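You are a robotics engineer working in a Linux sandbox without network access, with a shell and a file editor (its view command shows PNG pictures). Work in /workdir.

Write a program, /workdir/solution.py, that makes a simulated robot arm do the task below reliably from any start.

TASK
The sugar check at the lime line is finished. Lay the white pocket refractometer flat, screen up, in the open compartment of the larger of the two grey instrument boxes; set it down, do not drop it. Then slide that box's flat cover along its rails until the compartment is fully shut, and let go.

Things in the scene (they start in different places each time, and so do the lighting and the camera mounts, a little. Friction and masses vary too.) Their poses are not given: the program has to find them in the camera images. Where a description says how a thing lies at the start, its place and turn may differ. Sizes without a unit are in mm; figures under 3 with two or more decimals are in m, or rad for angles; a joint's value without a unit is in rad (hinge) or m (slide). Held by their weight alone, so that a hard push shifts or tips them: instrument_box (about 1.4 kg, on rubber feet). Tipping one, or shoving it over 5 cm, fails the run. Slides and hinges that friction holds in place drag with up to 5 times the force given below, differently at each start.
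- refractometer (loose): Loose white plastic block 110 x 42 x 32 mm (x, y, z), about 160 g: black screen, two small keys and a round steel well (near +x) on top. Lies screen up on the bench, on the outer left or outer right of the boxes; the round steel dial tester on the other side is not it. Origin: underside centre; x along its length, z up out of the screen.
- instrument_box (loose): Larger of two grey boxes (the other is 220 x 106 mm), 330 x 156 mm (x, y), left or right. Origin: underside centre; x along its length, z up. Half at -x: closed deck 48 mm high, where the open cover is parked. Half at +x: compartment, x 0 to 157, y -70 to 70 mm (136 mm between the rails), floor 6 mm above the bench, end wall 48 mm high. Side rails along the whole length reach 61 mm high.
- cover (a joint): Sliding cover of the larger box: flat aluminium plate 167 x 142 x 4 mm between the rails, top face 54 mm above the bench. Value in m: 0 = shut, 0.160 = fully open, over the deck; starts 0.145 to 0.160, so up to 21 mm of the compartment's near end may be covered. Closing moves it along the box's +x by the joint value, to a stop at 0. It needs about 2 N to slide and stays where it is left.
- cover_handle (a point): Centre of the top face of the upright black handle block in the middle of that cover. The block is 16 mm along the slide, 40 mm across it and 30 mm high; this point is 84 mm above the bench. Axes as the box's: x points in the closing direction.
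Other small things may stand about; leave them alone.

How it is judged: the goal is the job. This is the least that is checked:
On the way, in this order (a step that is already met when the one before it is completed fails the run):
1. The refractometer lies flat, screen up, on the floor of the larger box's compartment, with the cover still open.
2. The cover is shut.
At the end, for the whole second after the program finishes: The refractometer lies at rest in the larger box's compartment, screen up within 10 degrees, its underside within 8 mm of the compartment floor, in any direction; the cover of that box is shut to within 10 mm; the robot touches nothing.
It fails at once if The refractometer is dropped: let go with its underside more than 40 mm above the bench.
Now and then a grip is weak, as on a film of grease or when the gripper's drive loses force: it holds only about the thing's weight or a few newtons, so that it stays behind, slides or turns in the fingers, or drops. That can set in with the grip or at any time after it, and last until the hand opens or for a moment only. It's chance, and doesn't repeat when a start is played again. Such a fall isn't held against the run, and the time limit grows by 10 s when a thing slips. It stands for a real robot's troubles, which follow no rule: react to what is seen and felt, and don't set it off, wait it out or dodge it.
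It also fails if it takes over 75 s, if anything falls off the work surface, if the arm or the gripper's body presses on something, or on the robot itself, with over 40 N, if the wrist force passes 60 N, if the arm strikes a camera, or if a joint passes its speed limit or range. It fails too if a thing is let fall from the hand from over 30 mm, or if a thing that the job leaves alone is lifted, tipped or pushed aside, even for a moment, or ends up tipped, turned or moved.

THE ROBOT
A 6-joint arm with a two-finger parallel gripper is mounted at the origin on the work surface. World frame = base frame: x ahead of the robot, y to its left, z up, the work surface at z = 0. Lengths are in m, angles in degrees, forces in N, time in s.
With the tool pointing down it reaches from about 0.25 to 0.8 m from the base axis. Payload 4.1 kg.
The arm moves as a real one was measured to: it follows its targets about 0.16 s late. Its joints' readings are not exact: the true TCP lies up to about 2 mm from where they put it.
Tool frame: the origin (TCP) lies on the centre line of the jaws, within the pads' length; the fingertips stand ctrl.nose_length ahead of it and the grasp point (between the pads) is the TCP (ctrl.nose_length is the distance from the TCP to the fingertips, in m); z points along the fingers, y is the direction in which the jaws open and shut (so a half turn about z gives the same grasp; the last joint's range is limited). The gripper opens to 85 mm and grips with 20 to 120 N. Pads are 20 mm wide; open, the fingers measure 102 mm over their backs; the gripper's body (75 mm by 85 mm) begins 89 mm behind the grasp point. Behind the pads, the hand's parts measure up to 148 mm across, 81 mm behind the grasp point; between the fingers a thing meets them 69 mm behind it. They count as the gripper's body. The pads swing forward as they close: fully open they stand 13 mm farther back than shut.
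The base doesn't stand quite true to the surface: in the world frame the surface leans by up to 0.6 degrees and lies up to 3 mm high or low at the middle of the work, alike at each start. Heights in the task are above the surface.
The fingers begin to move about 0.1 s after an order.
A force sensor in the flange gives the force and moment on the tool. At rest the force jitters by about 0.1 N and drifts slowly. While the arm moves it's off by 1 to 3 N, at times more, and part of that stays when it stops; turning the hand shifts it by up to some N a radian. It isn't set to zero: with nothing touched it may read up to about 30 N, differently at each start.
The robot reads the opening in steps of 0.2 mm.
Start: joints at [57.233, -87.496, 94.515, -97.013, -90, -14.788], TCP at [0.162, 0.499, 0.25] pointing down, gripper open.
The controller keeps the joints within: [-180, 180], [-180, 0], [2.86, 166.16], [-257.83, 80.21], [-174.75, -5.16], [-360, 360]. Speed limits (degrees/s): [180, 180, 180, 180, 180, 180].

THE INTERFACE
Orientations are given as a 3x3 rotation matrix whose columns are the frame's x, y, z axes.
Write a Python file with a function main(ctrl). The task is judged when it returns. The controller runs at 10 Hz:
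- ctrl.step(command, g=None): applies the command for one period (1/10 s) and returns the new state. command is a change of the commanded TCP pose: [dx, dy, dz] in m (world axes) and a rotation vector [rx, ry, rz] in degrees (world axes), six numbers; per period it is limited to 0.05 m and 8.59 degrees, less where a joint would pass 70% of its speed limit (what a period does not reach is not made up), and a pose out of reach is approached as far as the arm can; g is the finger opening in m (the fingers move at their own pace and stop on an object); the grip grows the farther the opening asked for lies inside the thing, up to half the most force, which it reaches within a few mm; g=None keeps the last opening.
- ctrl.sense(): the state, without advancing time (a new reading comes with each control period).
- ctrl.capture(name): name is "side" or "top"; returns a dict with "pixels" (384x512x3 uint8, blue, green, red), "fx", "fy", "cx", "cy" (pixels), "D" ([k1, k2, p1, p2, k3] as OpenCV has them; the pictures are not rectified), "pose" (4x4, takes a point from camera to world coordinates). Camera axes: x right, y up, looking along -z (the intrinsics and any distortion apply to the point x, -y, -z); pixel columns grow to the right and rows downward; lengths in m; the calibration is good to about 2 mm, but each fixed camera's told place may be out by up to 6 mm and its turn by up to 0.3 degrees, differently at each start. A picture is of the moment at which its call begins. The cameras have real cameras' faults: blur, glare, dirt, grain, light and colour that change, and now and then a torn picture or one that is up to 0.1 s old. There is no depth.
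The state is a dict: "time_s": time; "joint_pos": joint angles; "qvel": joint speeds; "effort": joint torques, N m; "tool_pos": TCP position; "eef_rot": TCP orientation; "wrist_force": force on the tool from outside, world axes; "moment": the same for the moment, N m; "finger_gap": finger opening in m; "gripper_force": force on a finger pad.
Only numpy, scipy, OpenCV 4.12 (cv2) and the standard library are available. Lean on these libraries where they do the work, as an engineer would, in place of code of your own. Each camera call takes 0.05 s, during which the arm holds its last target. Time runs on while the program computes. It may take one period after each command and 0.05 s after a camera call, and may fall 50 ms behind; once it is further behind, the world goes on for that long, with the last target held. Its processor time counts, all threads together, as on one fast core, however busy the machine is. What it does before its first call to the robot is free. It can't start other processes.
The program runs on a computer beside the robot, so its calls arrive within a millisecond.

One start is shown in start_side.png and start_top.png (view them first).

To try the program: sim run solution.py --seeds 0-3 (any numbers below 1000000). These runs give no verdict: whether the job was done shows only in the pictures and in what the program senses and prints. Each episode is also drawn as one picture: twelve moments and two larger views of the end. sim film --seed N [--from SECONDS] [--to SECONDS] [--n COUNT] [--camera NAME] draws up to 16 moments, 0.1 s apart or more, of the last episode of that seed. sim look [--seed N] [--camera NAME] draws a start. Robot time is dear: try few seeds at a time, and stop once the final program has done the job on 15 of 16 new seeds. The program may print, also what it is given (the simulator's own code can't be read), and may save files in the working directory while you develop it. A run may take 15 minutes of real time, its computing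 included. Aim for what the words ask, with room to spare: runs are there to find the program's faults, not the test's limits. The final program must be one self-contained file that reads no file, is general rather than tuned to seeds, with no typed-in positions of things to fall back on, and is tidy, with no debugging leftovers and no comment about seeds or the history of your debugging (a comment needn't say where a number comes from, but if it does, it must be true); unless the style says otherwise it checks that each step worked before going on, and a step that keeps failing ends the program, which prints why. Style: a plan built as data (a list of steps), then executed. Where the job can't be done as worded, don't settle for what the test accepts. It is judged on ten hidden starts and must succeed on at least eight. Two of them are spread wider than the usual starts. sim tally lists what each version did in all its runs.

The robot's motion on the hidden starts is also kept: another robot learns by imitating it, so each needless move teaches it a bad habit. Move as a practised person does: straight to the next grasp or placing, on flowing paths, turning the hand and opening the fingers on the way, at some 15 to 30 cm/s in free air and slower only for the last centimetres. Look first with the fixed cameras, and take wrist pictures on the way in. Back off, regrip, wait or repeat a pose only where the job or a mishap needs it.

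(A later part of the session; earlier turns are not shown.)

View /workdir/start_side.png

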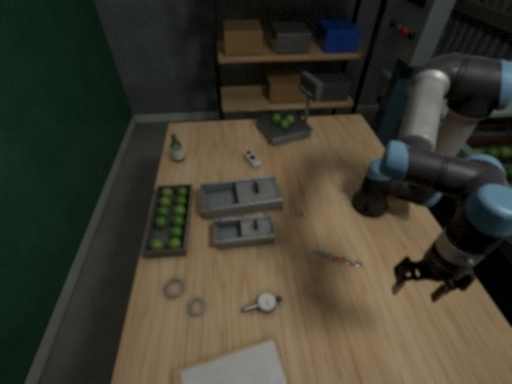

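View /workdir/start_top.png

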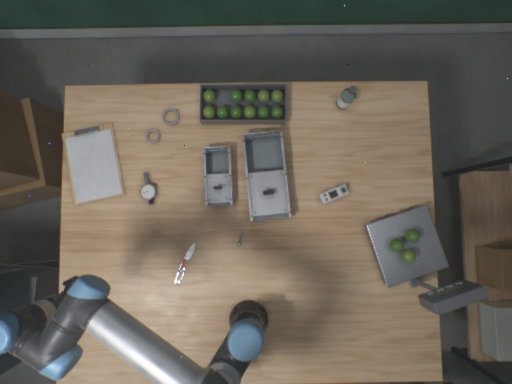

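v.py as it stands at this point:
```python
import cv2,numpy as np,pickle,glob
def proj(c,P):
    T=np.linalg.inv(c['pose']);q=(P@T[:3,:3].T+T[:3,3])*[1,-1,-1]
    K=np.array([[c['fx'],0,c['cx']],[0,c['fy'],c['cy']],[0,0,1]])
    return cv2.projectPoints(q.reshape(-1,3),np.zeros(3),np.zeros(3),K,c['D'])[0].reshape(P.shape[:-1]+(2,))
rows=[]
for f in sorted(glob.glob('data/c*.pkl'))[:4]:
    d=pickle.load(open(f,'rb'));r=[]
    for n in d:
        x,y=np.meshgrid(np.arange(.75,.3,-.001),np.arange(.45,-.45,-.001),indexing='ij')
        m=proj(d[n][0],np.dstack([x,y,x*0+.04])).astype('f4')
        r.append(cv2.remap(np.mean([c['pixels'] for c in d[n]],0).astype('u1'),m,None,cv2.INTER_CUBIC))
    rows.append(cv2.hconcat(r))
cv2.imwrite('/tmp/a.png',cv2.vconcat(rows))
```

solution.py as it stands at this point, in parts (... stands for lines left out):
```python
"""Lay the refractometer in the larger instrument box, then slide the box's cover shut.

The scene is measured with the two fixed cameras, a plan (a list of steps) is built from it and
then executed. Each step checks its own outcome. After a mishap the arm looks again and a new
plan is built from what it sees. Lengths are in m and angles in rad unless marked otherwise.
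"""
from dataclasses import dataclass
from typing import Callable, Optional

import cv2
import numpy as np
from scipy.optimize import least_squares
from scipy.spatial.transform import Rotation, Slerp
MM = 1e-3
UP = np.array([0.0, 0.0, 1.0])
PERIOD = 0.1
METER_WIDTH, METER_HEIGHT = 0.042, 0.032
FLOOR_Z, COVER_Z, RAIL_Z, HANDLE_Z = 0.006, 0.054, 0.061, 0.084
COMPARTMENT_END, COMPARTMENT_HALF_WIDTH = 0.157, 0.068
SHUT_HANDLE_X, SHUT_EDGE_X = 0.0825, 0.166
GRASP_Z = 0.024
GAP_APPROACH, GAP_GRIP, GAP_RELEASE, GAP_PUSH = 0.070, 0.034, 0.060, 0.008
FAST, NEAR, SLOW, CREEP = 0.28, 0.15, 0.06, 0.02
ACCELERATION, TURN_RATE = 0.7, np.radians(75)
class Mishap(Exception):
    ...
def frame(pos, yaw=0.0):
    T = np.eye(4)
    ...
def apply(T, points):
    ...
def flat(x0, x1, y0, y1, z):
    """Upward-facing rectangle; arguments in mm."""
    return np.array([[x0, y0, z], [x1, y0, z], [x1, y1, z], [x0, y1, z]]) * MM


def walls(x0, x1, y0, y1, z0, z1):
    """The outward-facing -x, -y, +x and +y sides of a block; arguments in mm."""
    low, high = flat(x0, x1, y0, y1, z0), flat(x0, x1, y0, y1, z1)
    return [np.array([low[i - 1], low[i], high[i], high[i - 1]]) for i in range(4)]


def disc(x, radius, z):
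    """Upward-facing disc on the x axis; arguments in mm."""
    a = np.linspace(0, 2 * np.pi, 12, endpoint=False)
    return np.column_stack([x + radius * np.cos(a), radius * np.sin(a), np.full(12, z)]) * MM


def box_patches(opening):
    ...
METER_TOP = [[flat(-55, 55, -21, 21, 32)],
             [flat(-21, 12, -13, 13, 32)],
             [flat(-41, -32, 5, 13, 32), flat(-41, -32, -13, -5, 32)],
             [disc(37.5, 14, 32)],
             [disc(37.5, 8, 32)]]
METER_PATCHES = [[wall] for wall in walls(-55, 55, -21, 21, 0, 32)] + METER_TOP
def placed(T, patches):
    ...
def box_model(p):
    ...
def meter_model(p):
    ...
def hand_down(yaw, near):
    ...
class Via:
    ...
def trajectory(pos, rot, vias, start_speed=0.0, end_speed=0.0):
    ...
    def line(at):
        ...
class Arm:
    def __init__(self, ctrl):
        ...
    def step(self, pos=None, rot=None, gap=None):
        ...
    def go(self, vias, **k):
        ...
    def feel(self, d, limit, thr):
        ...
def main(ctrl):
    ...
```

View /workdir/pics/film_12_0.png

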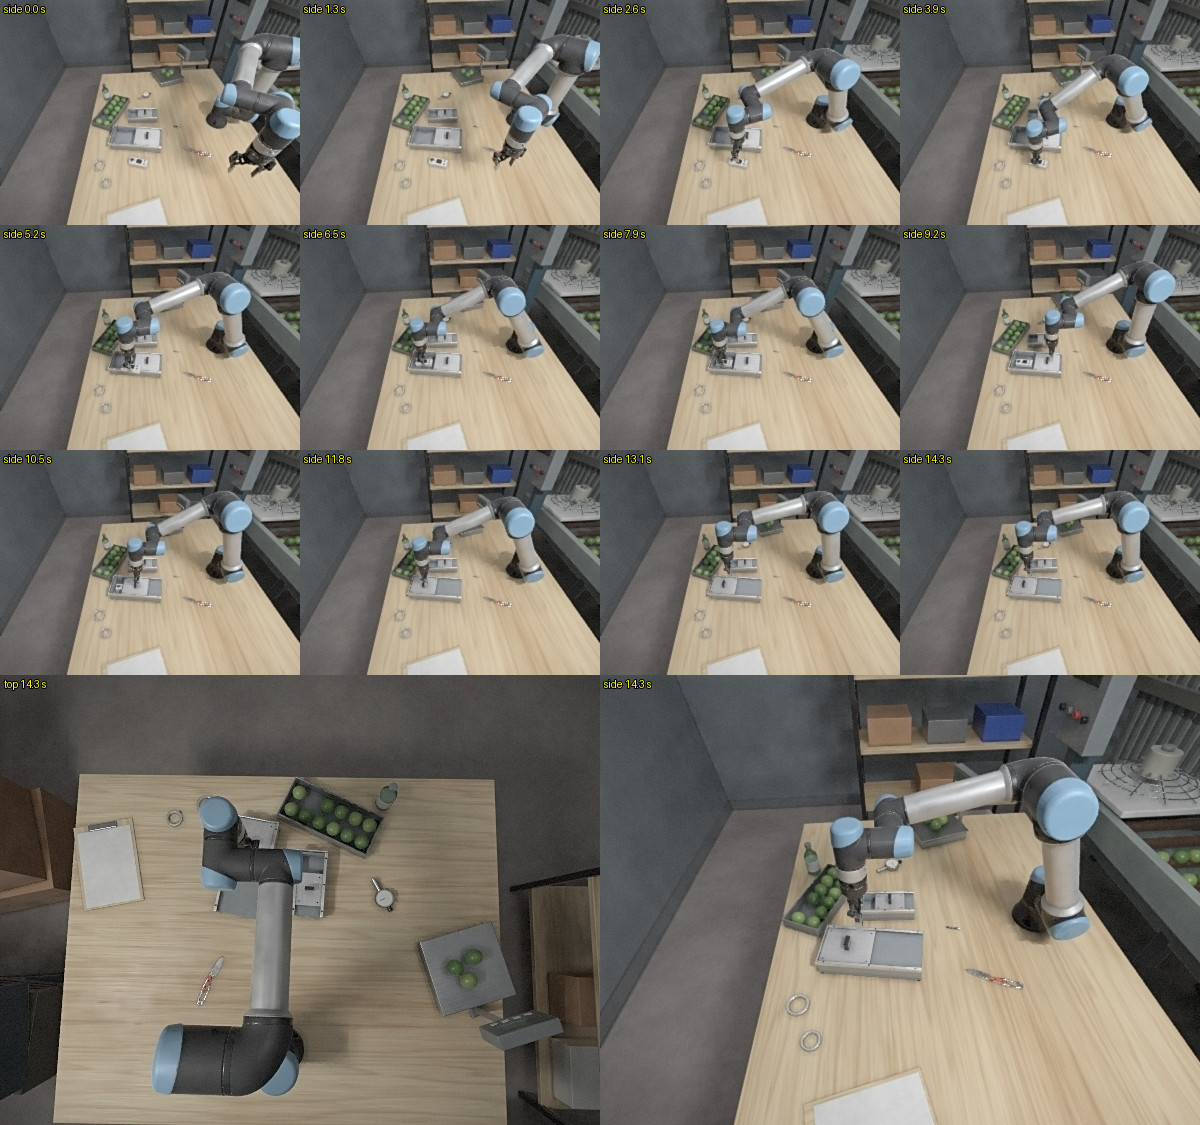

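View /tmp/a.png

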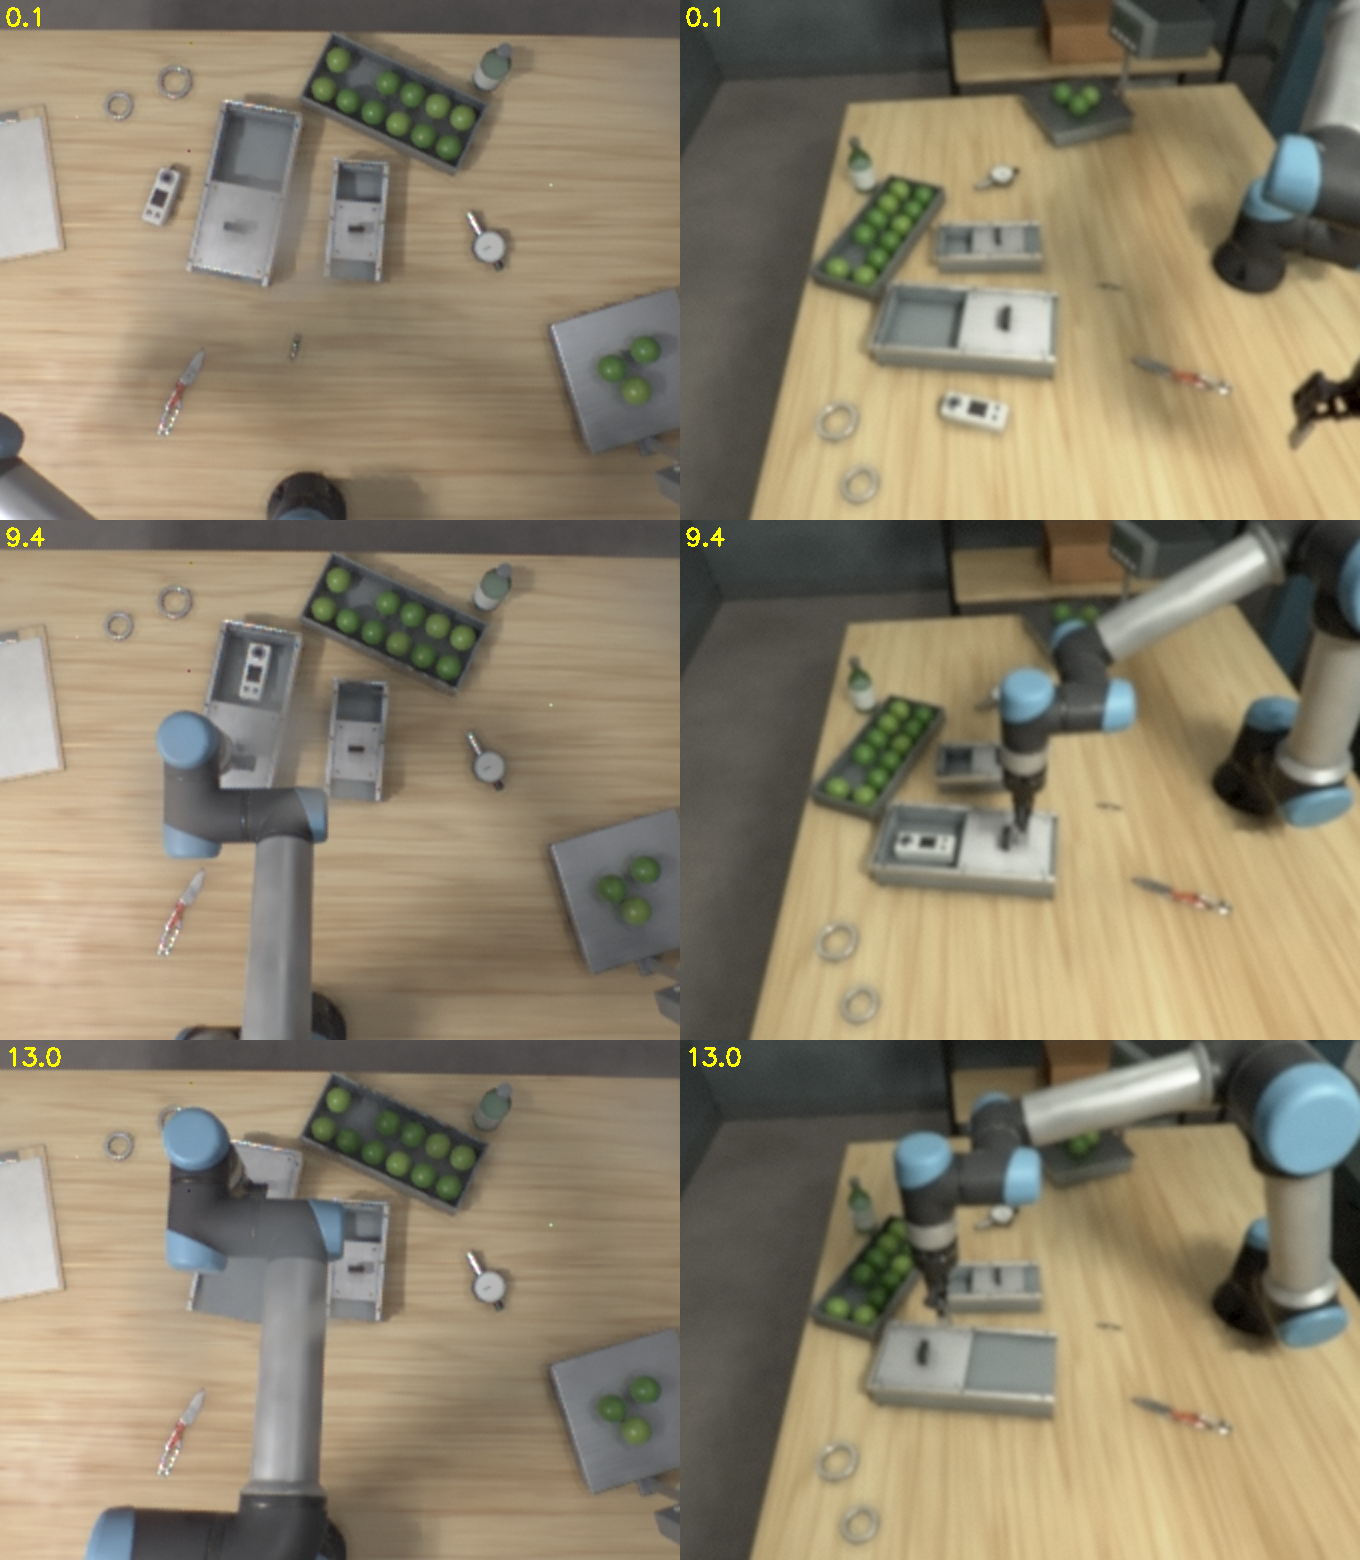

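```bash
cd /workdir; cat > solution.py <<'E'
"""Lay the refractometer in the larger instrument box, then slide the box's cover shut.

The scene is measured with the two fixed cameras, a plan (a list of steps) is built from it and
then executed. Each step checks its own outcome. After a mishap the robot looks again and builds
a new plan from what it sees. Lengths are in m and angles in rad unless marked otherwise.
"""
from collections import deque
from dataclasses import dataclass
from typing import Callable, Optional

import cv2
import numpy as np
from scipy.optimize import least_squares
from scipy.spatial.transform import Rotation, Slerp

MM = 1e-3
UP = np.array([0.0, 0.0, 1.0])
PERIOD = 0.1

# The things, in their own frames. The refractometer is called "meter" below.
METER_HEIGHT = 0.032
FLOOR_Z, COVER_Z, HANDLE_Z = 0.006, 0.054, 0.084
COMPARTMENT_END, COMPARTMENT_HALF_WIDTH = 0.157, 0.070
SHUT_HANDLE_X, SHUT_EDGE_X = 0.0825, 0.166   # handle centre and leading edge of the shut cover
SHUT_WITHIN = 0.005

# The hand.
GRASP_Z = 0.024            # TCP above the meter's underside
TRAVEL_Z = 0.132           # TCP height at which the carried meter clears the handles
PUSH_REACH = 0.019         # TCP to handle centre when the fingers' edges touch the handle
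GAP_APPROACH, GAP_GRIP, GAP_RELEASE, GAP_PUSH = 0.070, 0.030, 0.060, 0.008
GAP_HELD = (0.035, 0.048)  # range of openings with the meter between the pads

FAST, NEAR, SLOW, CREEP = 0.28, 0.15, 0.06, 0.025
ACCELERATION, CORNERING, TURN_RATE = 0.7, 1.5, np.radians(70)
BUMP_FORCE = 15.0
MAX_PLANS = 5


class Mishap(Exception):
    """A step did not work; a new plan may help."""


class Hopeless(Exception):
    """The job cannot be carried on."""


# ---------------------------------------------------------------- models of the things
# A model is a list of patches, each a list of polygons of one colour, in painting order.

def frame(pos, yaw=0.0, pitch=0.0, roll=0.0):
    T = np.eye(4)
    T[:3, :3] = Rotation.from_euler("ZYX", [yaw, pitch, roll]).as_matrix()
    T[:3, 3] = pos
    return T


def apply(T, points):
    return np.asarray(points) @ T[:3, :3].T + T[:3, 3]


def heading(T):
    return np.arctan2(T[1, 0], T[0, 0])


def flat(x0, x1, y0, y1, z):
    """Upward-facing rectangle; arguments in mm."""
    return np.array([[x0, y0, z], [x1, y0, z], [x1, y1, z], [x0, y1, z]]) * MM


def walls(x0, x1, y0, y1, z0, z1):
    """The outward-facing -x, -y, +x and +y sides of a block; arguments in mm."""
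    low, high = flat(x0, x1, y0, y1, z0), flat(x0, x1, y0, y1, z1)
    return [np.array([low[i - 1], low[i], high[i], high[i - 1]]) for i in range(4)]


def disc(x, radius, z):
    """Upward-facing disc on the x axis; arguments in mm."""
    a = np.linspace(0, 2 * np.pi, 12, endpoint=False)
    return np.column_stack([x + radius * np.cos(a), radius * np.sin(a), np.full(12, z)]) * MM


METER_TOP = [[flat(-55, 55, -21, 21, 32)],                                   # case
             [flat(-21, 12, -13, 13, 32)],                                   # screen
             [flat(-41, -32, 5, 13, 32), flat(-41, -32, -13, -5, 32)],       # keys
             [disc(37.5, 14, 32)],                                           # rim of the well
             [disc(37.5, 8, 32)]]                                            # well
METER_PATCHES = [[wall] for wall in walls(-55, 55, -21, 21, 0, 32)] + METER_TOP


def box_patches(opening):
    h = (SHUT_HANDLE_X - opening) / MM
    outer = walls(-165, 165, -78, 78, 0, 61)[1::2] + walls(-165, 165, -78, 78, 0, 48)[::2]
    inner = walls(0, 157, -68, 68, 6, 61)[1::2] + walls(0, 157, -68, 68, 6, 48)[::2]
    return [[flat(0, 157, -70, 70, 6)],                                      # floor
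            *[[wall[::-1]] for wall in inner],
            [flat(-165, 0, -70, 70, 48)],                                    # deck
            [flat(157, 165, -70, 70, 48)],                                   # end wall
            [flat(h - 83.5, h + 83.5, -68, 68, 54)],                         # cover
            *[[wall] for wall in outer],
            [flat(-165, 165, -78, -68, 61), flat(-165, 165, 68, 78, 61)],    # rails
            walls(h - 8, h + 8, -20, 20, 54, 84) + [flat(h - 8, h + 8, -20, 20, 84)]]


def placed(T, patches):
    return [[apply(T, polygon) for polygon in patch] for patch in patches]


def box_model(p):
    """p: x, y, yaw, cover opening."""
    return placed(frame([p[0], p[1], 0], p[2]), box_patches(p[3]))


def meter_frame(p):
    """p: x, y, z of the centre of the top face, then yaw, pitch, roll."""
    return frame(p[:3], *p[3:]) @ frame(-METER_HEIGHT * UP)


def meter_model(p):
    return placed(meter_frame(p), METER_PATCHES)


# ---------------------------------------------------------------- vision

BLUR = {"top": 0.8, "side": 1.2}   # pixels


class View:
    """An undistorted picture (the median of several) and its pinhole projection."""

    def __init__(self, name, shots, shift):
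        shot = shots[0]
        K = np.array([[shot["fx"], 0, shot["cx"]], [0, shot["fy"], shot["cy"]], [0, 0, 1]])
        median = np.sort([s["pixels"] for s in shots], axis=0)[len(shots) // 2]
        self.pixels = cv2.undistort(median, K, np.asarray(shot["D"])).astype(np.float32)
        self.name = name
        self.K, self.pose = K, np.array(shot["pose"])
        self.move(shift)
        # Brightness and warmth: the grey and white things differ from the wood in any light.
        b, g, r = cv2.split(np.log(self.pixels + 12))
        self.features = np.dstack([(b + g + r) / 3, r + g - 2 * b])

    def move(self, shift):
        self.pose[:3, 3] += shift
        self.P = self.K @ np.diag([1, -1, -1]) @ np.linalg.inv(self.pose)[:3]

    def project(self, points):
        p = points @ self.P[:, :3].T + self.P[:, 3]
        return p[:, :2] / p[:, 2:]

    def outline(self, model, margin):
        """Mask of the pixels within margin of the model."""
        points = self.project(np.vstack([polygon for patch in model for polygon in patch]))
        hull = cv2.convexHull(np.round(points).astype(np.int32))
        mask = np.zeros(self.pixels.shape[:2], np.uint8)
        cv2.fillConvexPoly(mask, hull, 1)
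        return cv2.polylines(mask, [hull], True, 1, 2 * margin)

    def rectify(self, image, T, count, cell):
        """Resample image onto a square of count cells in the xy plane of T."""
        start = -cell * (count - 1) / 2
        grid = np.array([[cell, 0, start], [0, cell, start], [0, 0, 0], [0, 0, 1]])
        return cv2.warpPerspective(image, self.P @ T @ grid, (count, count),
                                   flags=cv2.INTER_LINEAR | cv2.WARP_INVERSE_MAP,
                                   borderMode=cv2.BORDER_REPLICATE)


def template(shaded, size, cell, ground):
    """Plan view of (polygon, shade) pairs, centred on their origin."""
    count = np.round(np.array(size) / cell).astype(int)
    image = np.full(count[::-1] * 4, ground, np.float32)
    for polygon, shade in shaded:
        points = polygon[:, :2] / cell * 4 + (count * 4 - 1) / 2
        cv2.fillConvexPoly(image, np.round(points * 16).astype(np.int32), shade, shift=4)
    return cv2.GaussianBlur(cv2.resize(image, count, interpolation=cv2.INTER_AREA), (0, 0), 0.8)


def search(view, layers, centre, radius, cell, turns, keep):
    """Best distinct (position, yaw) matches of (image, template) layers on a level plane."""
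    hits = []
    for yaw in np.linspace(0, np.pi, turns, endpoint=False):
        T = frame(centre, yaw)
        planes = [view.rectify(image, T, int(2 * radius / cell), cell) for image, _ in layers]
        for half in (0, 1):
            score = sum(cv2.matchTemplate(plane, np.rot90(pattern, 2 * half).copy(),
                                          cv2.TM_CCOEFF_NORMED)
                        for plane, (_, pattern) in zip(planes, layers))
            _, best, _, at = cv2.minMaxLoc(score)
            offset = (at - (np.array(score.shape[::-1]) - 1) / 2) * cell
            hits.append((best, apply(T, [*offset, 0]), yaw + half * np.pi))
    distinct = []
    for _, pos, yaw in sorted(hits, key=lambda hit: -hit[0]):
        if all(np.linalg.norm(pos - p) > 0.03 or np.cos(yaw - a) < 0 for p, a in distinct):
            distinct.append((pos, yaw))
    return distinct[:keep]


class Window:
    """The part of a view around a model, for comparing renderings of the model with it."""
    FINE = 4   # supersampling

    def __init__(self, view, model, margin, backdrop=None):
        mask = view.outline(model, margin)
        x, y, w, h = cv2.boundingRect(mask)
        if w == 0:
            raise Mishap(f"the {view.name} camera does not cover the place looked at")
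        self.view, self.corner = view, np.array([x, y])
        self.mask = mask[y:y + h, x:x + w] > 0
        rows, columns = np.indices((h * self.FINE, w * self.FINE)) // self.FINE
        self.pixel_of = rows * w + columns
        self.data = view.features[mask > 0] - view.features[mask > 0].mean(0)
        self.backdrop = 0 if backdrop is None else backdrop[mask > 0] - backdrop[mask > 0].mean(0)

    def residual(self, model):
        """Picture minus rendering, each patch being given the colour that suits it best."""
        labels = np.zeros(self.pixel_of.shape, np.uint8)
        for label, patch in enumerate(model, 1):
            for polygon in patch:
                points = (self.view.project(polygon) - self.corner + 0.5) * self.FINE - 0.5
                if cv2.contourArea(points.astype(np.float32), True) < 0:
                    cv2.fillConvexPoly(labels, np.round(points * 16).astype(np.int32), label, shift=4)
        n = len(model) + 1
        counts = np.bincount((self.pixel_of * n + labels).ravel(), minlength=self.mask.size * n)
        share = counts.reshape(*self.mask.shape, n).astype(np.float32) / self.FINE ** 2
        share = cv2.GaussianBlur(share, (0, 0), BLUR[self.view.name])[self.mask]
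        data = self.data - share[:, :1] * self.backdrop
        self.colours = np.linalg.solve(share.T @ share + 0.02 * np.eye(n), share.T @ data)
        return (data - share @ self.colours).ravel()


def fit(windows, model, start, steps):
    """Refine the parameters whose step is not 0. Returns them and the share of variance explained."""
    basis = np.diag(steps)[np.flatnonzero(steps)]

    def residual(u):
        shape = model(start + u @ basis)
        return np.concatenate([window.residual(shape) for window in windows])

    def jacobian(u):
        return np.column_stack([residual(u + e) - residual(u - e) for e in np.eye(len(u))]) / 2

    u = least_squares(residual, np.zeros(len(basis)), jacobian, loss="soft_l1", f_scale=0.1,
                      x_scale=5, ftol=2e-3, max_nfev=8).x
    variance = sum(np.sum(window.data ** 2) for window in windows)
    return start + u @ basis, 1 - np.sum(residual(u) ** 2) / max(variance, 1e-9)


def fit_box(view, start):
    return fit([Window(view, box_model(start), 4)], box_model, start, [MM, MM, 0.008, MM])


def fit_cover(view, box):
    """Fit the box when only its cover may have moved far."""
    window = Window(view, box_model(box), 4)
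    starts = [np.r_[box[:3], opening] for opening in np.linspace(0, 0.16, 17)]
    return fit_box(view, min(starts, key=lambda p: np.sum(window.residual(box_model(p)) ** 2)))


def fit_level_meter(view, pos, yaw, backdrop=None):
    """Fit a meter lying level, screen up; the score is 0 unless the screen is darker than the case."""
    start = np.r_[pos, yaw, 0, 0]
    window = Window(view, meter_model(start), 3, backdrop)
    p, score = fit([window], meter_model, start, [MM, MM, 0, 0.02, 0, 0])
    case, screen = window.colours[-len(METER_TOP):][:2, 0]
    return p, score * (case - screen > 0.15)


def search_box(view, centre, radius):
    body, size, cell = flat(-165, 165, -78, 78, 0), (0.372, 0.198), 0.006
    marks = [(flat(12, 157, -68, 68, 0), 0.5), (flat(-78, -62, -20, 20, 0), 0)]
    brightness, warmth = cv2.split(cv2.GaussianBlur(view.features, (0, 0), 0.8))
    layers = [(warmth, template([(body, 0)], size, cell, 1)), (brightness, template(marks, size, cell, 1))]
    (pos, yaw), = search(view, layers, [*centre, COVER_Z], radius, cell, 30, 1)
    return fit_box(view, np.r_[pos[:2], yaw, 0.152])


def search_meter(view, centre, radius, backdrop=None):
    cell = 0.0035
    shaded = [(polygon, shade) for patch, shade in zip(METER_TOP, (1, 0.1, 0.55, 0.7, 0.5))
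              for polygon in patch]
    layers = [(view.pixels[..., 0].copy(), template(shaded, (0.126, 0.056), cell, 0.55))]
    hits = search(view, layers, [*centre, METER_HEIGHT], radius, cell, 18, 6)
    return max((fit_level_meter(view, *hit, backdrop) for hit in hits), key=lambda found: found[1])


class Scene:
    """What the cameras have found: the box with its cover, and the meter."""
    WORK_CENTRE, WORK_RADIUS = (0.5, 0.0), 0.7   # the searched area, which spans the arm's reach
    BOX_SCORE, METER_SCORE = 0.5, 0.6

    def __init__(self, ctrl):
        self.ctrl = ctrl
        self.shift = {"top": np.zeros(3), "side": np.zeros(3)}
        self.backdrop = {}
        self.box_fit = self.meter = None

    @property
    def box(self):
        return frame([*self.box_fit[:2], 0], self.box_fit[2])

    @property
    def opening(self):
        return self.box_fit[3]

    def view(self, name, count=3):
        return View(name, [self.ctrl.capture(name) for _ in range(count)], self.shift[name])

    def survey(self):
        top, side = self.view("top"), self.view("side", 1)
        box, score = search_box(top, self.WORK_CENTRE, self.WORK_RADIUS)
        if score < self.BOX_SCORE:
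            raise Mishap("the larger box is not to be seen")
        meter, score = search_meter(top, self.WORK_CENTRE, self.WORK_RADIUS)
        if score < self.METER_SCORE:
            raise Mishap("the refractometer is not to be seen")

        # Each camera's told place is a little out: move both so that they agree on the box.
        # The side camera looks along y, so it has little say in that direction.
        from_side, score = fit_box(side, box)
        discord = np.r_[(from_side - box)[:2], 0]
        if score > self.BOX_SCORE and np.linalg.norm(discord) < 0.025:
            self.shift["top"] = discord * [0.5, 0.15, 0]
            self.shift["side"] = self.shift["top"] - discord
        box[:2] += self.shift["top"][:2]
        meter[:3] += self.shift["top"]
        self.box_fit, self.meter = box, meter_frame(meter)

        # The scene without the meter, against which it is found again wherever it may lie.
        for view in (top, side):
            view.move(self.shift[view.name])
            hole = view.outline(meter_model(meter), 4)
            self.backdrop[view.name] = np.dstack(
                [cv2.inpaint(100 * layer, hole, 3, cv2.INPAINT_NS) / 100 for layer in cv2.split(view.features)])

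    def find_meter(self):
        """Find the meter after a mishap, when it may lie high up or aslant."""
        top, side = self.view("top"), self.view("side")
        level, score = search_meter(top, self.WORK_CENTRE, self.WORK_RADIUS, self.backdrop["top"])

        def fit_at(height):
            ray = top.pose[:3, 3] - level[:3]
            start = np.r_[level[:3] + ray * height / ray[2], level[3:]]
            windows = [Window(view, meter_model(start), 6, self.backdrop[view.name]) for view in (top, side)]
            return fit(windows, meter_model, start, [MM, MM, MM, 0.02, 0.04, 0.06])

        p, score = max(map(fit_at, (0, 0.02, 0.04, 0.06)), key=lambda found: found[1])
        print("refit", np.round(p, 3), score, np.round(level, 3))
        if score < self.METER_SCORE:
            raise Mishap("the refractometer is not to be seen lying screen up")
        if p[2] < METER_HEIGHT + 0.012:
            p = level
        self.meter = meter_frame(p)

    def find_cover(self):
        box, score = fit_cover(self.view("top"), self.box_fit)
        if score < self.BOX_SCORE:
            raise Mishap("the cover is not to be seen")
        self.box_fit = box

    def meter_is_stowed(self):
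        """Does the meter lie level and low, within the compartment's walls?"""
        corners = apply(np.linalg.inv(self.box) @ self.meter, METER_TOP[0][0])
        slack = 0.005
        return bool(np.all((corners[:, 0] > -slack) & (corners[:, 0] < COMPARTMENT_END + slack)
                           & (np.abs(corners[:, 1]) < COMPARTMENT_HALF_WIDTH + slack)
                           & (corners[:, 2] < FLOOR_Z + METER_HEIGHT + 0.012)))

    def sees_meter_stowed(self, goal):
        view, centre = self.view("top", 1), apply(goal, METER_HEIGHT * UP)
        p, score = fit_level_meter(view, centre, heading(goal), self.backdrop["top"])
        print("stow", score, np.round(apply(np.linalg.inv(goal), p[:3]) * 1e3, 1), np.degrees(p[3] - heading(goal)))
        self.meter = meter_frame(p)
        return score > self.METER_SCORE and self.meter_is_stowed()

    def sees_cover_shut(self):
        box, score = fit_cover(self.view("side", 1), self.box_fit)
        print("shut", score, box[3] * 1e3, np.round((box - self.box_fit)[:2] * 1e3, 1))
        return score > self.BOX_SCORE and box[3] < SHUT_WITHIN


# ---------------------------------------------------------------- motion

@dataclass
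class Via:
    """A point of a path, with the speed and the finger opening for the leg that leads to it."""
    pos: np.ndarray
    rot: Rotation
    speed: float
    gap: Optional[float] = None
    blend: float = 0.0   # the corner is rounded from this far before it


def trajectory(pos, rot, vias, end_speed):
    """One (position, orientation, opening) per period along the vias, with rounded corners."""
    points = np.array([pos] + [via.pos for via in vias])
    rots = Rotation.concatenate([rot] + [via.rot for via in vias])
    lengths = np.maximum(np.linalg.norm(np.diff(points, axis=0), axis=1), MM)
    knots = np.r_[0, np.cumsum(lengths)]
    corners = np.column_stack([points, np.arange(len(points))])   # last column: progress in legs

    def resample(at, given, rows):
        return np.column_stack([np.interp(at, given, column) for column in rows.T])

    s = np.linspace(0, knots[-1], int(knots[-1] / MM) + 3)
    path = resample(s, knots, corners)
    blends = [0.0] + [via.blend for via in vias]
    for i in range(1, len(vias)):
        r = min(blends[i], lengths[i - 1] - min(blends[i - 1], lengths[i - 1] / 2),
                lengths[i] - min(blends[i + 1], lengths[i] / 2))
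        inside = np.abs(s - knots[i]) < r
        u = (s[inside, None] - knots[i] + r) / (2 * r)
        before, after = resample([knots[i] - r, knots[i] + r], knots, corners)
        path[inside] = (1 - u) ** 2 * before + 2 * u * (1 - u) * corners[i] + u ** 2 * after

    # Speed limits along the path, then ramps of constant acceleration between them.
    legs = np.clip(np.searchsorted(knots, s) - 1, 0, len(vias) - 1)
    turns = np.maximum((rots[1:] * rots[:-1].inv()).magnitude(), 1e-6)
    limit = np.minimum([via.speed for via in vias], TURN_RATE * lengths / turns)[legs] ** 2
    chords = np.diff(path[:, :3], axis=0)
    ds = np.maximum(np.linalg.norm(chords, axis=1), 1e-5)
    bend = np.linalg.norm(np.diff(chords / ds[:, None], axis=0), axis=1) / ds[1:]
    limit[1:-1] = np.minimum(limit[1:-1], CORNERING / np.maximum(bend, 1e-6))
    limit[0], limit[-1] = 0, end_speed ** 2
    ramp = 2 * ACCELERATION * np.r_[0, np.cumsum(ds)]
    speed = np.sqrt(np.minimum(np.minimum.accumulate(limit - ramp) + ramp,
                               np.minimum.accumulate((limit + ramp)[::-1])[::-1] - ramp).clip(0))
    t = np.r_[0, np.cumsum(2 * ds / (speed[1:] + speed[:-1]))]

    ticks = np.linspace(0, t[-1], int(np.ceil(t[-1] / PERIOD)) + 1)[1:]
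    samples = resample(ticks, t, path)
    gaps = [vias[leg].gap for leg in legs[np.searchsorted(t, ticks)]]
    return zip(samples[:, :3], Slerp(corners[:, 3], rots)(samples[:, 3]), gaps)


class Arm:
    """Keeps the commanded pose and the latest readings."""

    def __init__(self, ctrl):
        self.ctrl = ctrl
        self.state = ctrl.sense()
        self.pos = np.array(self.state["tool_pos"])
        self.rot = Rotation.from_matrix(self.state["eef_rot"])
        self.forces = deque([self.state["wrist_force"]], maxlen=6)
        self.gripping = False

    def step(self, pos=None, rot=None, gap=None):
        pos = self.pos if pos is None else pos
        rot = self.rot if rot is None else rot
        turn = (rot * self.rot.inv()).as_rotvec(degrees=True)
        self.forces.append(self.state["wrist_force"])
        self.state = self.ctrl.step(np.r_[pos - self.pos, turn], gap)
        self.pos, self.rot = pos, rot

    def halt(self, back=0.0):
        """Take the target back to where the hand is, which eases a contact."""
        self.step(self.state["tool_pos"] + back)

    def new_force(self):
        """The force against that of the last moments, which leaves out the sensor's drift."""
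        return self.state["wrist_force"] - np.median(self.forces, axis=0)

    def holds_meter(self):
        return self.gripping and GAP_HELD[0] < self.state["finger_gap"] < GAP_HELD[1]

    def check_hold(self):
        if self.gripping and not self.holds_meter():
            self.gripping = False
            raise Mishap("the refractometer slipped out of the fingers")


# ---------------------------------------------------------------- steps

@dataclass
class Move:
    """Follow a path; give up on a bump or on losing the meter."""
    name: str
    vias: list
    end_speed: float = 0.0
    bump: float = BUMP_FORCE

    def run(self, arm):
        for target in trajectory(arm.pos, arm.rot, self.vias, self.end_speed):
            arm.step(*target)
            force = arm.new_force()
            if np.linalg.norm(force) > self.bump:
                arm.halt(0.005 * force / np.linalg.norm(force))
                raise Mishap("the hand bumped into something")
            arm.check_hold()


@dataclass
class Feel:
    """Creep towards a point until something resists."""
    name: str
    limit: np.ndarray
    force: float
    must_touch: bool = True

    def run(self, arm):
        distance = np.linalg.norm(self.limit - arm.pos)
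        direction = (self.limit - arm.pos) / distance
        for pos in np.linspace(arm.pos, self.limit, int(distance / (CREEP * PERIOD)) + 2)[1:]:
            arm.step(pos)
            if -arm.new_force() @ direction > self.force:
                print(self.name, "left", (self.limit - arm.state["tool_pos"]) @ direction * 1e3)
                arm.halt()
                return
            arm.check_hold()
        if self.must_touch:
            raise Mishap("nothing was touched")


@dataclass
class Grip:
    name: str

    def run(self, arm):
        for _ in range(12):
            before = arm.state["finger_gap"]
            arm.step(gap=GAP_GRIP)
            if before < GAP_HELD[1] and abs(arm.state["finger_gap"] - before) < 0.5 * MM:
                break
        arm.gripping = True
        if not arm.holds_meter():
            arm.gripping = False
            Release("let go", GAP_APPROACH).run(arm)
            raise Mishap("the fingers did not close on the refractometer")


@dataclass
class Release:
    name: str
    gap: float

    def run(self, arm):
        arm.gripping = False
        for _ in range(12):
            arm.step(gap=self.gap)
            if arm.state["finger_gap"] > self.gap - 0.009:
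                return
        raise Mishap("the fingers did not open")


@dataclass
class Check:
    """Ask a camera; a second picture is taken if the first one says no."""
    name: str
    test: Callable[[], bool]

    def run(self, arm):
        if not (self.test() or self.test()):
            raise Mishap("the camera does not confirm it")


@dataclass
class Look:
    name: str
    measure: Callable[[], None]

    def run(self, arm):
        self.measure()


# ---------------------------------------------------------------- plans

def hand_over(T, near):
    """The hand pointing down frame T's z axis, jaws along its y axis, by the lesser turn from near."""
    options = [Rotation.from_matrix(T[:3, :3]) * Rotation.from_euler(axis, np.pi) for axis in "xy"]
    return min(options, key=lambda rot: (rot * near.inv()).magnitude())


def at_height(pos, z):
    return np.r_[pos[:2], z]


def plan_job(scene, arm, across):
    """The steps that remain to be done. With across, the meter is laid crosswise in the box."""
    steps, pos, rot = [], arm.pos, arm.rot
    box, slide = scene.box, scene.box[:3, 0]
    via_out = []

    if arm.gripping or not scene.meter_is_stowed():
        if scene.opening < 0.135:
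            raise Hopeless("the cover is no longer open far enough for the refractometer")
        travel_z = max(TRAVEL_Z, scene.meter[2, 3] + GRASP_Z + 0.06)
        if not arm.gripping:
            pos, rot = apply(scene.meter, GRASP_Z * UP), hand_over(scene.meter, rot)
            normal = scene.meter[:3, 2]
            steps += [Move("reach for the refractometer",
                           [Via(pos + normal * (travel_z - pos[2]) / normal[2], rot, FAST, GAP_APPROACH, 0.05),
                            Via(pos + 0.015 * normal, rot, NEAR),
                            Via(pos, rot, SLOW)]),
                      Grip("grip the refractometer")]
        lift = Via(at_height(pos, travel_z), rot, FAST, blend=0.04)

        middle = (SHUT_EDGE_X - scene.opening + COMPARTMENT_END) / 2
        goal = box @ frame([middle, 0, FLOOR_Z], across * np.pi / 2)
        in_hand = Rotation.from_matrix(scene.meter[:3, :3]).inv() * hand_over(scene.meter, rot)
        pos, rot = apply(goal, GRASP_Z * UP), hand_over(goal, rot)
        goal[:3, :3] = (rot * in_hand.inv()).as_matrix()
        steps += [Move("carry it into the compartment",
                       [lift, Via(at_height(pos, TRAVEL_Z), rot, FAST, blend=0.04),
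                        Via(pos + 0.022 * UP, rot, NEAR)], end_speed=CREEP),
                  Feel("set it down", pos - 0.016 * UP, force=4.0),
                  Release("let go of it", GAP_RELEASE)]
        via_out = [Via(at_height(pos, TRAVEL_Z), rot, FAST, blend=0.04)]
        checks = [Check("see that it lies in the compartment", lambda: scene.sees_meter_stowed(goal))]
    else:
        checks = []

    if scene.opening > SHUT_WITHIN:
        rot = hand_over(box, rot)
        shut = apply(box, [SHUT_HANDLE_X - PUSH_REACH, 0, COVER_Z + 0.010 + arm.ctrl.nose_length])
        touch = shut - scene.opening * slide
        behind = touch - 0.014 * slide
        steps += [Move("go behind the handle",
                       via_out + [Via(at_height(behind, TRAVEL_Z), rot, FAST, GAP_PUSH, 0.03),
                                  Via(behind, rot, NEAR)]),
                  *checks,
                  Move("push the cover along",
                       [Via(touch + min(0.006, scene.opening - 0.013) * slide, rot, SLOW),
                        Via(shut - 0.010 * slide, rot, NEAR)], end_speed=CREEP, bump=25.0),
                  Feel("push it to its stop", shut + 0.012 * slide, force=2.5, must_touch=False),
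                  Move("let go of the handle",
                       [Via(shut - 0.022 * slide + 0.008 * UP, rot, NEAR, blend=0.015),
                        Via(shut - 0.035 * slide + 0.08 * UP, rot, FAST)], bump=25.0),
                  Check("see that the cover is shut", scene.sees_cover_shut)]
    return steps


def plan_look(scene, arm):
    """The steps that bring the scene up to date."""
    if scene.meter is None:
        return [Look("find the box and the refractometer", scene.survey)]
    if arm.gripping:
        return []
    raised = at_height(arm.pos, max(arm.pos[2] + 0.01, TRAVEL_Z + 0.03))
    radius = np.linalg.norm(raised[:2])
    aside = raised * np.r_[np.full(2, max(0.30, min(radius - 0.15, 0.42)) / radius), 1]
    steps = [Move("clear the cameras' view",
                  [Via(raised, arm.rot, FAST, blend=0.04), Via(aside, arm.rot, FAST, GAP_APPROACH)])]
    return steps + [Look("find the cover", scene.find_cover), Look("find the refractometer", scene.find_meter)]


def execute(plan, arm):
    for step in plan:
        try:
            step.run(arm)
        except Mishap as mishap:
            raise Mishap(f"{step.name}: {mishap}") from None


def main(ctrl):
    arm, scene = Arm(ctrl), Scene(ctrl)
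    across = False
    for _ in range(MAX_PLANS):
        try:
            execute(plan_look(scene, arm), arm)
            execute(plan_job(scene, arm, across), arm)
        except Mishap as mishap:
            print(f"{arm.state['time_s']:.1f} s, {mishap}")
            across ^= arm.gripping
        except Hopeless as reason:
            print(f"Stopped: {reason}.")
            return
        else:
            print("Done: the refractometer is in the box and the cover is shut.")
            return
    print(f"Stopped: {MAX_PLANS} plans failed, for the reasons above.")
E
cat > t2.py <<'E'
from solution import *
import pickle,glob,time
cv2.setNumThreads(1)
ds=[pickle.load(open(f,'rb')) for f in sorted(glob.glob('data/c*.pkl'))]
for f in sorted(glob.glob('data/look_*_top.png'))[8:]:
    ds.append({'top':[dict(ds[0]['top'][0],pixels=cv2.imread(f))]})
np.set_printoptions(precision=1,suppress=True,linewidth=200)
import solution
for d in ds:
    t=time.time();v=View('top',d['top'],np.zeros(3))
    b,sb=search_box(v,(.5,0),.7)
    sc=[];f=solution.fit_level_meter
    def g(*a):
        r=f(*a);sc.append((r[1],r[0]));return r
    solution.fit_level_meter=g
    m,sm=search_meter(v,(.5,0),.7);solution.fit_level_meter=f
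    print(b*[1e3,1e3,57.3,1e3],'%.2f'%sb,m[[0,1,3]]*[1e3,1e3,57.3],'%.2f'%sm,['%.2f%s'%(s,'*'*int(np.linalg.norm(p[:2]-m[:2])<.03)) for s,p in sc],'%.2f'%(time.time()-t))
E
OMP_NUM_THREADS=1 python3 t2.py
```

```text
[ 483.9 -120.6    9.5  155.1] 0.87 [ 447.  -327.2  265.4] 0.93 ['0.93*', '0.50', '0.77*', '0.31', '0.35', '0.72'] 0.33
[608.  124.5 349.7 158.5] 0.76 [601.2 294.2 341.6] 0.83 ['0.83*', '0.68*', '0.32', '0.30', '0.30', '0.36'] 0.31
[524.8 155.4 355.9 148. ] 0.74 [ 550.  -313.1  270.6] 0.87 ['0.87*', '0.27', '0.71', '0.34', '0.24', '0.73'] 0.33
[503.  -25.2   7.7 150.2] 0.79 [628.8 311.2 209.7] 0.85 ['0.85*', '0.41', '0.74', '0.70*', '0.37', '0.00'] 0.31
[543.7 128.3 350.3 159.5] 0.79 [503.8 325.4 169.6] 0.84 ['0.84*', '0.37', '0.27', '0.68*', '0.72', '0.73'] 0.35
[ 464.8 -219.3    1.9  156.3] 0.79 [ 533.8 -389.3  345.4] 0.87 ['0.87*', '0.47', '0.40', '0.36', '0.41', '0.71'] 0.32
[486.4  44.6 352.6 151.8] 0.77 [448.5 264.1 268.8] 0.86 ['0.86*', '0.33', '0.69*', '0.72', '0.00', '0.73'] 0.31
[ 580.7 -111.6   -0.5  155.6] 0.74 [ 533.6 -328.8  281. ] 0.89 ['0.89*', '0.70*', '0.76', '0.75', '0.34', '0.31'] 0.30
[596.7 241.6  -0.1 147.7] 0.73 [ 446.6 -364.5  213.2] 0.90 ['0.90*', '0.60', '0.76*', '0.36', '0.43', '0.33'] 0.35
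[529.2  29.1   4.7 155.1] 0.76 [560.7 265.6  77.5] 0.90 ['0.90*', '0.78*', '0.34', '0.32', '0.00', '0.69'] 0.31
[490.1 110.5  -1.3 148.2] 0.79 [439.1 277.1  39.4] 0.83 ['0.83*', '0.39', '0.38', '0.78', '0.34', '0.78'] 0.34
[ 492.7 -222.1   -1.6  149.2] 0.85 [474.  268.6 120.2] 0.85 ['0.85*', '0.32', '0.72', '0.70*', '0.71', '0.24'] 0.33
[543.9 -27.3  -0.3 154.9] 0.74 [453.1 413.  132.2] 0.90 ['0.90*', '0.71*', '0.29', '0.74', '0.78', '0.33'] 0.31
[561.2 130.1   4.2 158.8] 0.83 [ 476.3 -299.1  184.7] 0.80 ['0.80*', '0.35', '0.30', '0.78', '0.00', '0.77'] 0.36
[492.5 171.4 352.2 155.6] 0.68 [619.9 310.6 191.6] 0.88 ['0.88*', '0.43', '0.40', '0.69*', '0.28'] 0.33
[520.1 204.7   3.3 161.2] 0.89 [ 560.5 -304.9  298.4] 0.78 ['0.78*', '0.36', '0.70', '0.73', '0.45', '0.26'] 0.36
[ 474.9 -124.5    4.6  148.5] 0.72 [ 379.1 -346.2  324. ] 0.83 ['0.83*', '0.00', '0.72', '0.27', '0.28', '0.67*'] 0.36
[567.6 -63.3   8.5 151.1] 0.67 [ 466.2 -331.8  245.1] 0.84 ['0.84*', '0.77', '0.28', '0.40', '0.00', '0.76'] 0.34
[548.4  48.1  10.3 159.3] 0.81 [ 495.  -497.    86.8] 0.84 ['0.84*', '0.38', '0.00', '0.36', '0.68*', '0.32'] 0.33
[549.3 107.7  -1.9 151.7] 0.78 [610.8 268.3  60.8] 0.83 ['0.83*', '0.63', '0.44', '0.73', '0.29'] 0.35
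[ 453.7 -198.1  353.8  157.4] 0.81 [ 534.4 -380.8  221.7] 0.83 ['0.83*', '0.39', '0.36', '0.67*', '0.28', '0.30'] 0.32
[484.   94.5 354.1 151.1] 0.84 [ 554.6 -283.9  298.2] 0.83 ['0.83*', '0.36', '0.80', '0.41', '0.28', '0.00'] 0.34
[586.2  51.4   4.3 153. ] 0.79 [524.8  57.9  83.5] 0.83 ['0.81', '0.32', '0.83*', '0.83*', '0.29', '0.23'] 0.32
[563.4 171.6   2.4 151.8] 0.70 [ 460.9 -397.5  148.1] 0.84 ['0.84*', '0.46', '0.65*', '0.36', '0.33', '0.43'] 0.33
[584.   42.9 355.1 156.1] 0.79 [ 490.6 -486.6  101. ] 0.80 ['0.80*', '0.53', '0.65*', '0.39', '0.30', '0.76'] 0.36
[478.1 -80.4 354.  150.6] 0.68 [ 493.8 -488.2   50.9] 0.83 ['0.83*', '0.44', '0.36', '0.67', '0.45'] 0.34
```

```bash
cd /workdir; python3 - <<'E'
s=open('solution.py').read()
a=s.index('def fit_level_meter'); b=s.index('def search_box')
s=s[:a]+'''def meter_template(cell):
    shaded = [(polygon, shade) for patch, shade in zip(METER_TOP, (1, 0.1, 0.4, 0.7, 0.5))
              for polygon in patch]
    return template(shaded, (0.126, 0.056), cell, 0.55)


def likeness(view, p):
    """Correlation of the meter's pattern with the blue layer, leaving out the well, which glints."""
    cell = 0.0035
    pattern = meter_template(cell)
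    mask = template([(METER_TOP[3][0], 0)], (0.126, 0.056), cell, 1) > 0.7
    plane = view.rectify(view.pixels[..., 0], frame(p[:3], *p[3:]), pattern.shape[::-1], cell)
    return np.nan_to_num(np.corrcoef(plane[mask], pattern[mask])[0, 1])


def fit_level_meter(view, pos, yaw, backdrop=None):
    """Fit a meter lying level, screen up. Returns its parameters and its likeness."""
    start = np.r_[pos, yaw, 0, 0]
    p, _ = fit([Window(view, meter_model(start), 3, backdrop)], meter_model, start, [MM, MM, 0, 0.02, 0, 0])
    return p, likeness(view, p)


'''+s[b:]
s=s.replace('''    shaded = [(polygon, shade) for patch, shade in zip(METER_TOP, (1, 0.1, 0.55, 0.7, 0.5))
              for polygon in patch]
    layers = [(view.pixels[..., 0].copy(), template(shaded, (0.126, 0.056), cell, 0.55))]
''','''    layers = [(view.pixels[..., 0].copy(), meter_template(cell))]
''')
s=s.replace('''    def rectify(self, image, T, count, cell):
        """Resample image onto a square of count cells in the xy plane of T."""
        start = -cell * (count - 1) / 2
        grid = np.array([[cell, 0, start], [0, cell, start], [0, 0, 0], [0, 0, 1]])
        return cv2.warpPerspective(image, self.P @ T @ grid, (count, count),''','''    def rectify(self, image, T, counts, cell):
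        """Resample image onto a grid of counts cells, centred in the xy plane of T."""
        x, y = -cell * (np.array(counts) - 1) / 2
        grid = np.array([[cell, 0, x], [0, cell, y], [0, 0, 0], [0, 0, 1]])
        return cv2.warpPerspective(image, self.P @ T @ grid, counts,''')
s=s.replace("T, int(2 * radius / cell), cell)","T, (int(2 * radius / cell),) * 2, cell)")
s=s.replace("self.colours","colours")
open('solution.py','w').write(s)
E
OMP_NUM_THREADS=1 python3 t2.py
```

```text
[ 483.9 -120.6    9.5  155.1] 0.87 [ 447.  -327.2  265.4] 0.92 ['0.92*', '0.70', '0.74*', '0.66', '0.64', '0.60'] 0.33
[608.  124.5 349.7 158.5] 0.76 [601.2 294.2 341.6] 0.90 ['0.90*', '0.60*', '0.66', '0.66', '0.43', '0.60'] 0.33
[524.8 155.4 355.9 148. ] 0.74 [ 550.  -313.1  270.6] 0.77 ['0.77*', '0.64', '0.59', '0.60', '0.51', '0.57'] 0.34
[503.  -25.2   7.7 150.2] 0.79 [628.8 311.2 209.7] 0.77 ['0.77*', '0.40', '0.65', '0.57*', '0.61', '0.59'] 0.32
[543.7 128.3 350.3 159.5] 0.79 [503.7 325.3 169.5] 0.86 ['0.86*', '0.68', '0.65', '0.55*', '0.62', '0.64'] 0.35
[ 464.8 -219.3    1.9  156.3] 0.79 [ 533.8 -389.3  345.4] 0.84 ['0.84*', '0.69', '0.65', '0.59', '0.60', '0.54'] 0.32
[486.4  44.6 352.6 151.8] 0.77 [448.5 264.1 268.8] 0.88 ['0.88*', '0.66', '0.67*', '0.52', '0.59', '0.62'] 0.32
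[ 580.7 -111.6   -0.5  155.6] 0.74 [ 533.6 -328.8  281. ] 0.91 ['0.91*', '0.75*', '0.65', '0.64', '0.62', '0.57'] 0.29
[596.7 241.6  -0.1 147.7] 0.73 [ 446.6 -364.5  213.2] 0.92 ['0.92*', '0.70', '0.74*', '0.67', '0.60'] 0.32
[529.2  29.1   4.7 155.1] 0.76 [560.7 265.6  77.5] 0.89 ['0.89*', '0.68*', '0.63', '0.58', '0.64', '0.60'] 0.34
[490.1 110.5  -1.3 148.2] 0.79 [439.1 277.1  39.4] 0.74 ['0.74*', '0.72', '0.67', '0.62', '0.63', '0.62'] 0.33
[ 492.7 -222.1   -1.6  149.2] 0.85 [474.  268.6 120.2] 0.85 ['0.85*', '0.66', '0.62', '0.62', '0.56', '0.56'] 0.32
[543.9 -27.3  -0.3 154.9] 0.74 [453.1 413.  132.2] 0.91 ['0.91*', '0.67*', '0.62', '0.60', '0.56', '0.60'] 0.31
[561.2 130.1   4.2 158.8] 0.83 [ 476.3 -299.1  184.7] 0.83 ['0.83*', '0.69', '0.66', '0.60', '0.61', '0.58'] 0.34
[492.5 171.4 352.2 155.6] 0.68 [619.9 310.6 191.6] 0.89 ['0.89*', '0.72', '0.70', '0.73*', '0.56'] 0.30
[520.1 204.7   3.3 161.2] 0.89 [ 560.5 -304.9  298.4] 0.81 ['0.81*', '0.67', '0.65', '0.63', '0.58', '0.58'] 0.32
[ 474.9 -124.5    4.6  148.5] 0.72 [ 379.  -346.3  324.6] 0.81 ['0.81*', '0.60', '0.57', '0.61', '0.56', '0.56*'] 0.32
[567.6 -63.3   8.5 151.1] 0.67 [ 466.2 -331.8  245.1] 0.86 ['0.86*', '0.64', '0.64', '0.60', '0.60', '0.60'] 0.33
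[548.4  48.1  10.3 159.3] 0.81 [ 495.  -497.    86.8] 0.85 ['0.85*', '0.70', '0.65', '0.63', '0.65*', '0.61'] 0.29
[549.3 107.7  -1.9 151.7] 0.78 [610.8 268.3  60.8] 0.81 ['0.81*', '0.66', '0.63', '0.60', '0.38'] 0.31
[ 453.7 -198.1  353.8  157.4] 0.81 [ 534.4 -380.8  221.7] 0.78 ['0.78*', '0.69', '0.41', '0.65*', '0.58', '0.64'] 0.31
[484.   94.5 354.1 151.1] 0.84 [ 554.6 -283.9  298.2] 0.82 ['0.82*', '0.71', '0.65', '0.53', '0.61', '0.61'] 0.32
[586.2  51.4   4.3 153. ] 0.79 [ 558.6 -381.5   99.5] 0.85 ['0.85*', '0.67', '0.66', '0.65', '0.60', '0.57'] 0.30
[563.4 171.6   2.4 151.8] 0.70 [ 460.9 -397.5  148.1] 0.80 ['0.80*', '0.70', '0.68*', '0.66', '0.57', '0.58'] 0.32
[584.   42.9 355.1 156.1] 0.79 [ 490.6 -486.6  101. ] 0.82 ['0.82*', '0.69', '0.69*', '0.67', '0.64', '0.61'] 0.32
[478.1 -80.4 354.  150.6] 0.68 [ 493.8 -488.2   50.9] 0.82 ['0.82*', '0.69', '0.59', '0.53', '0.53*'] 0.32
```

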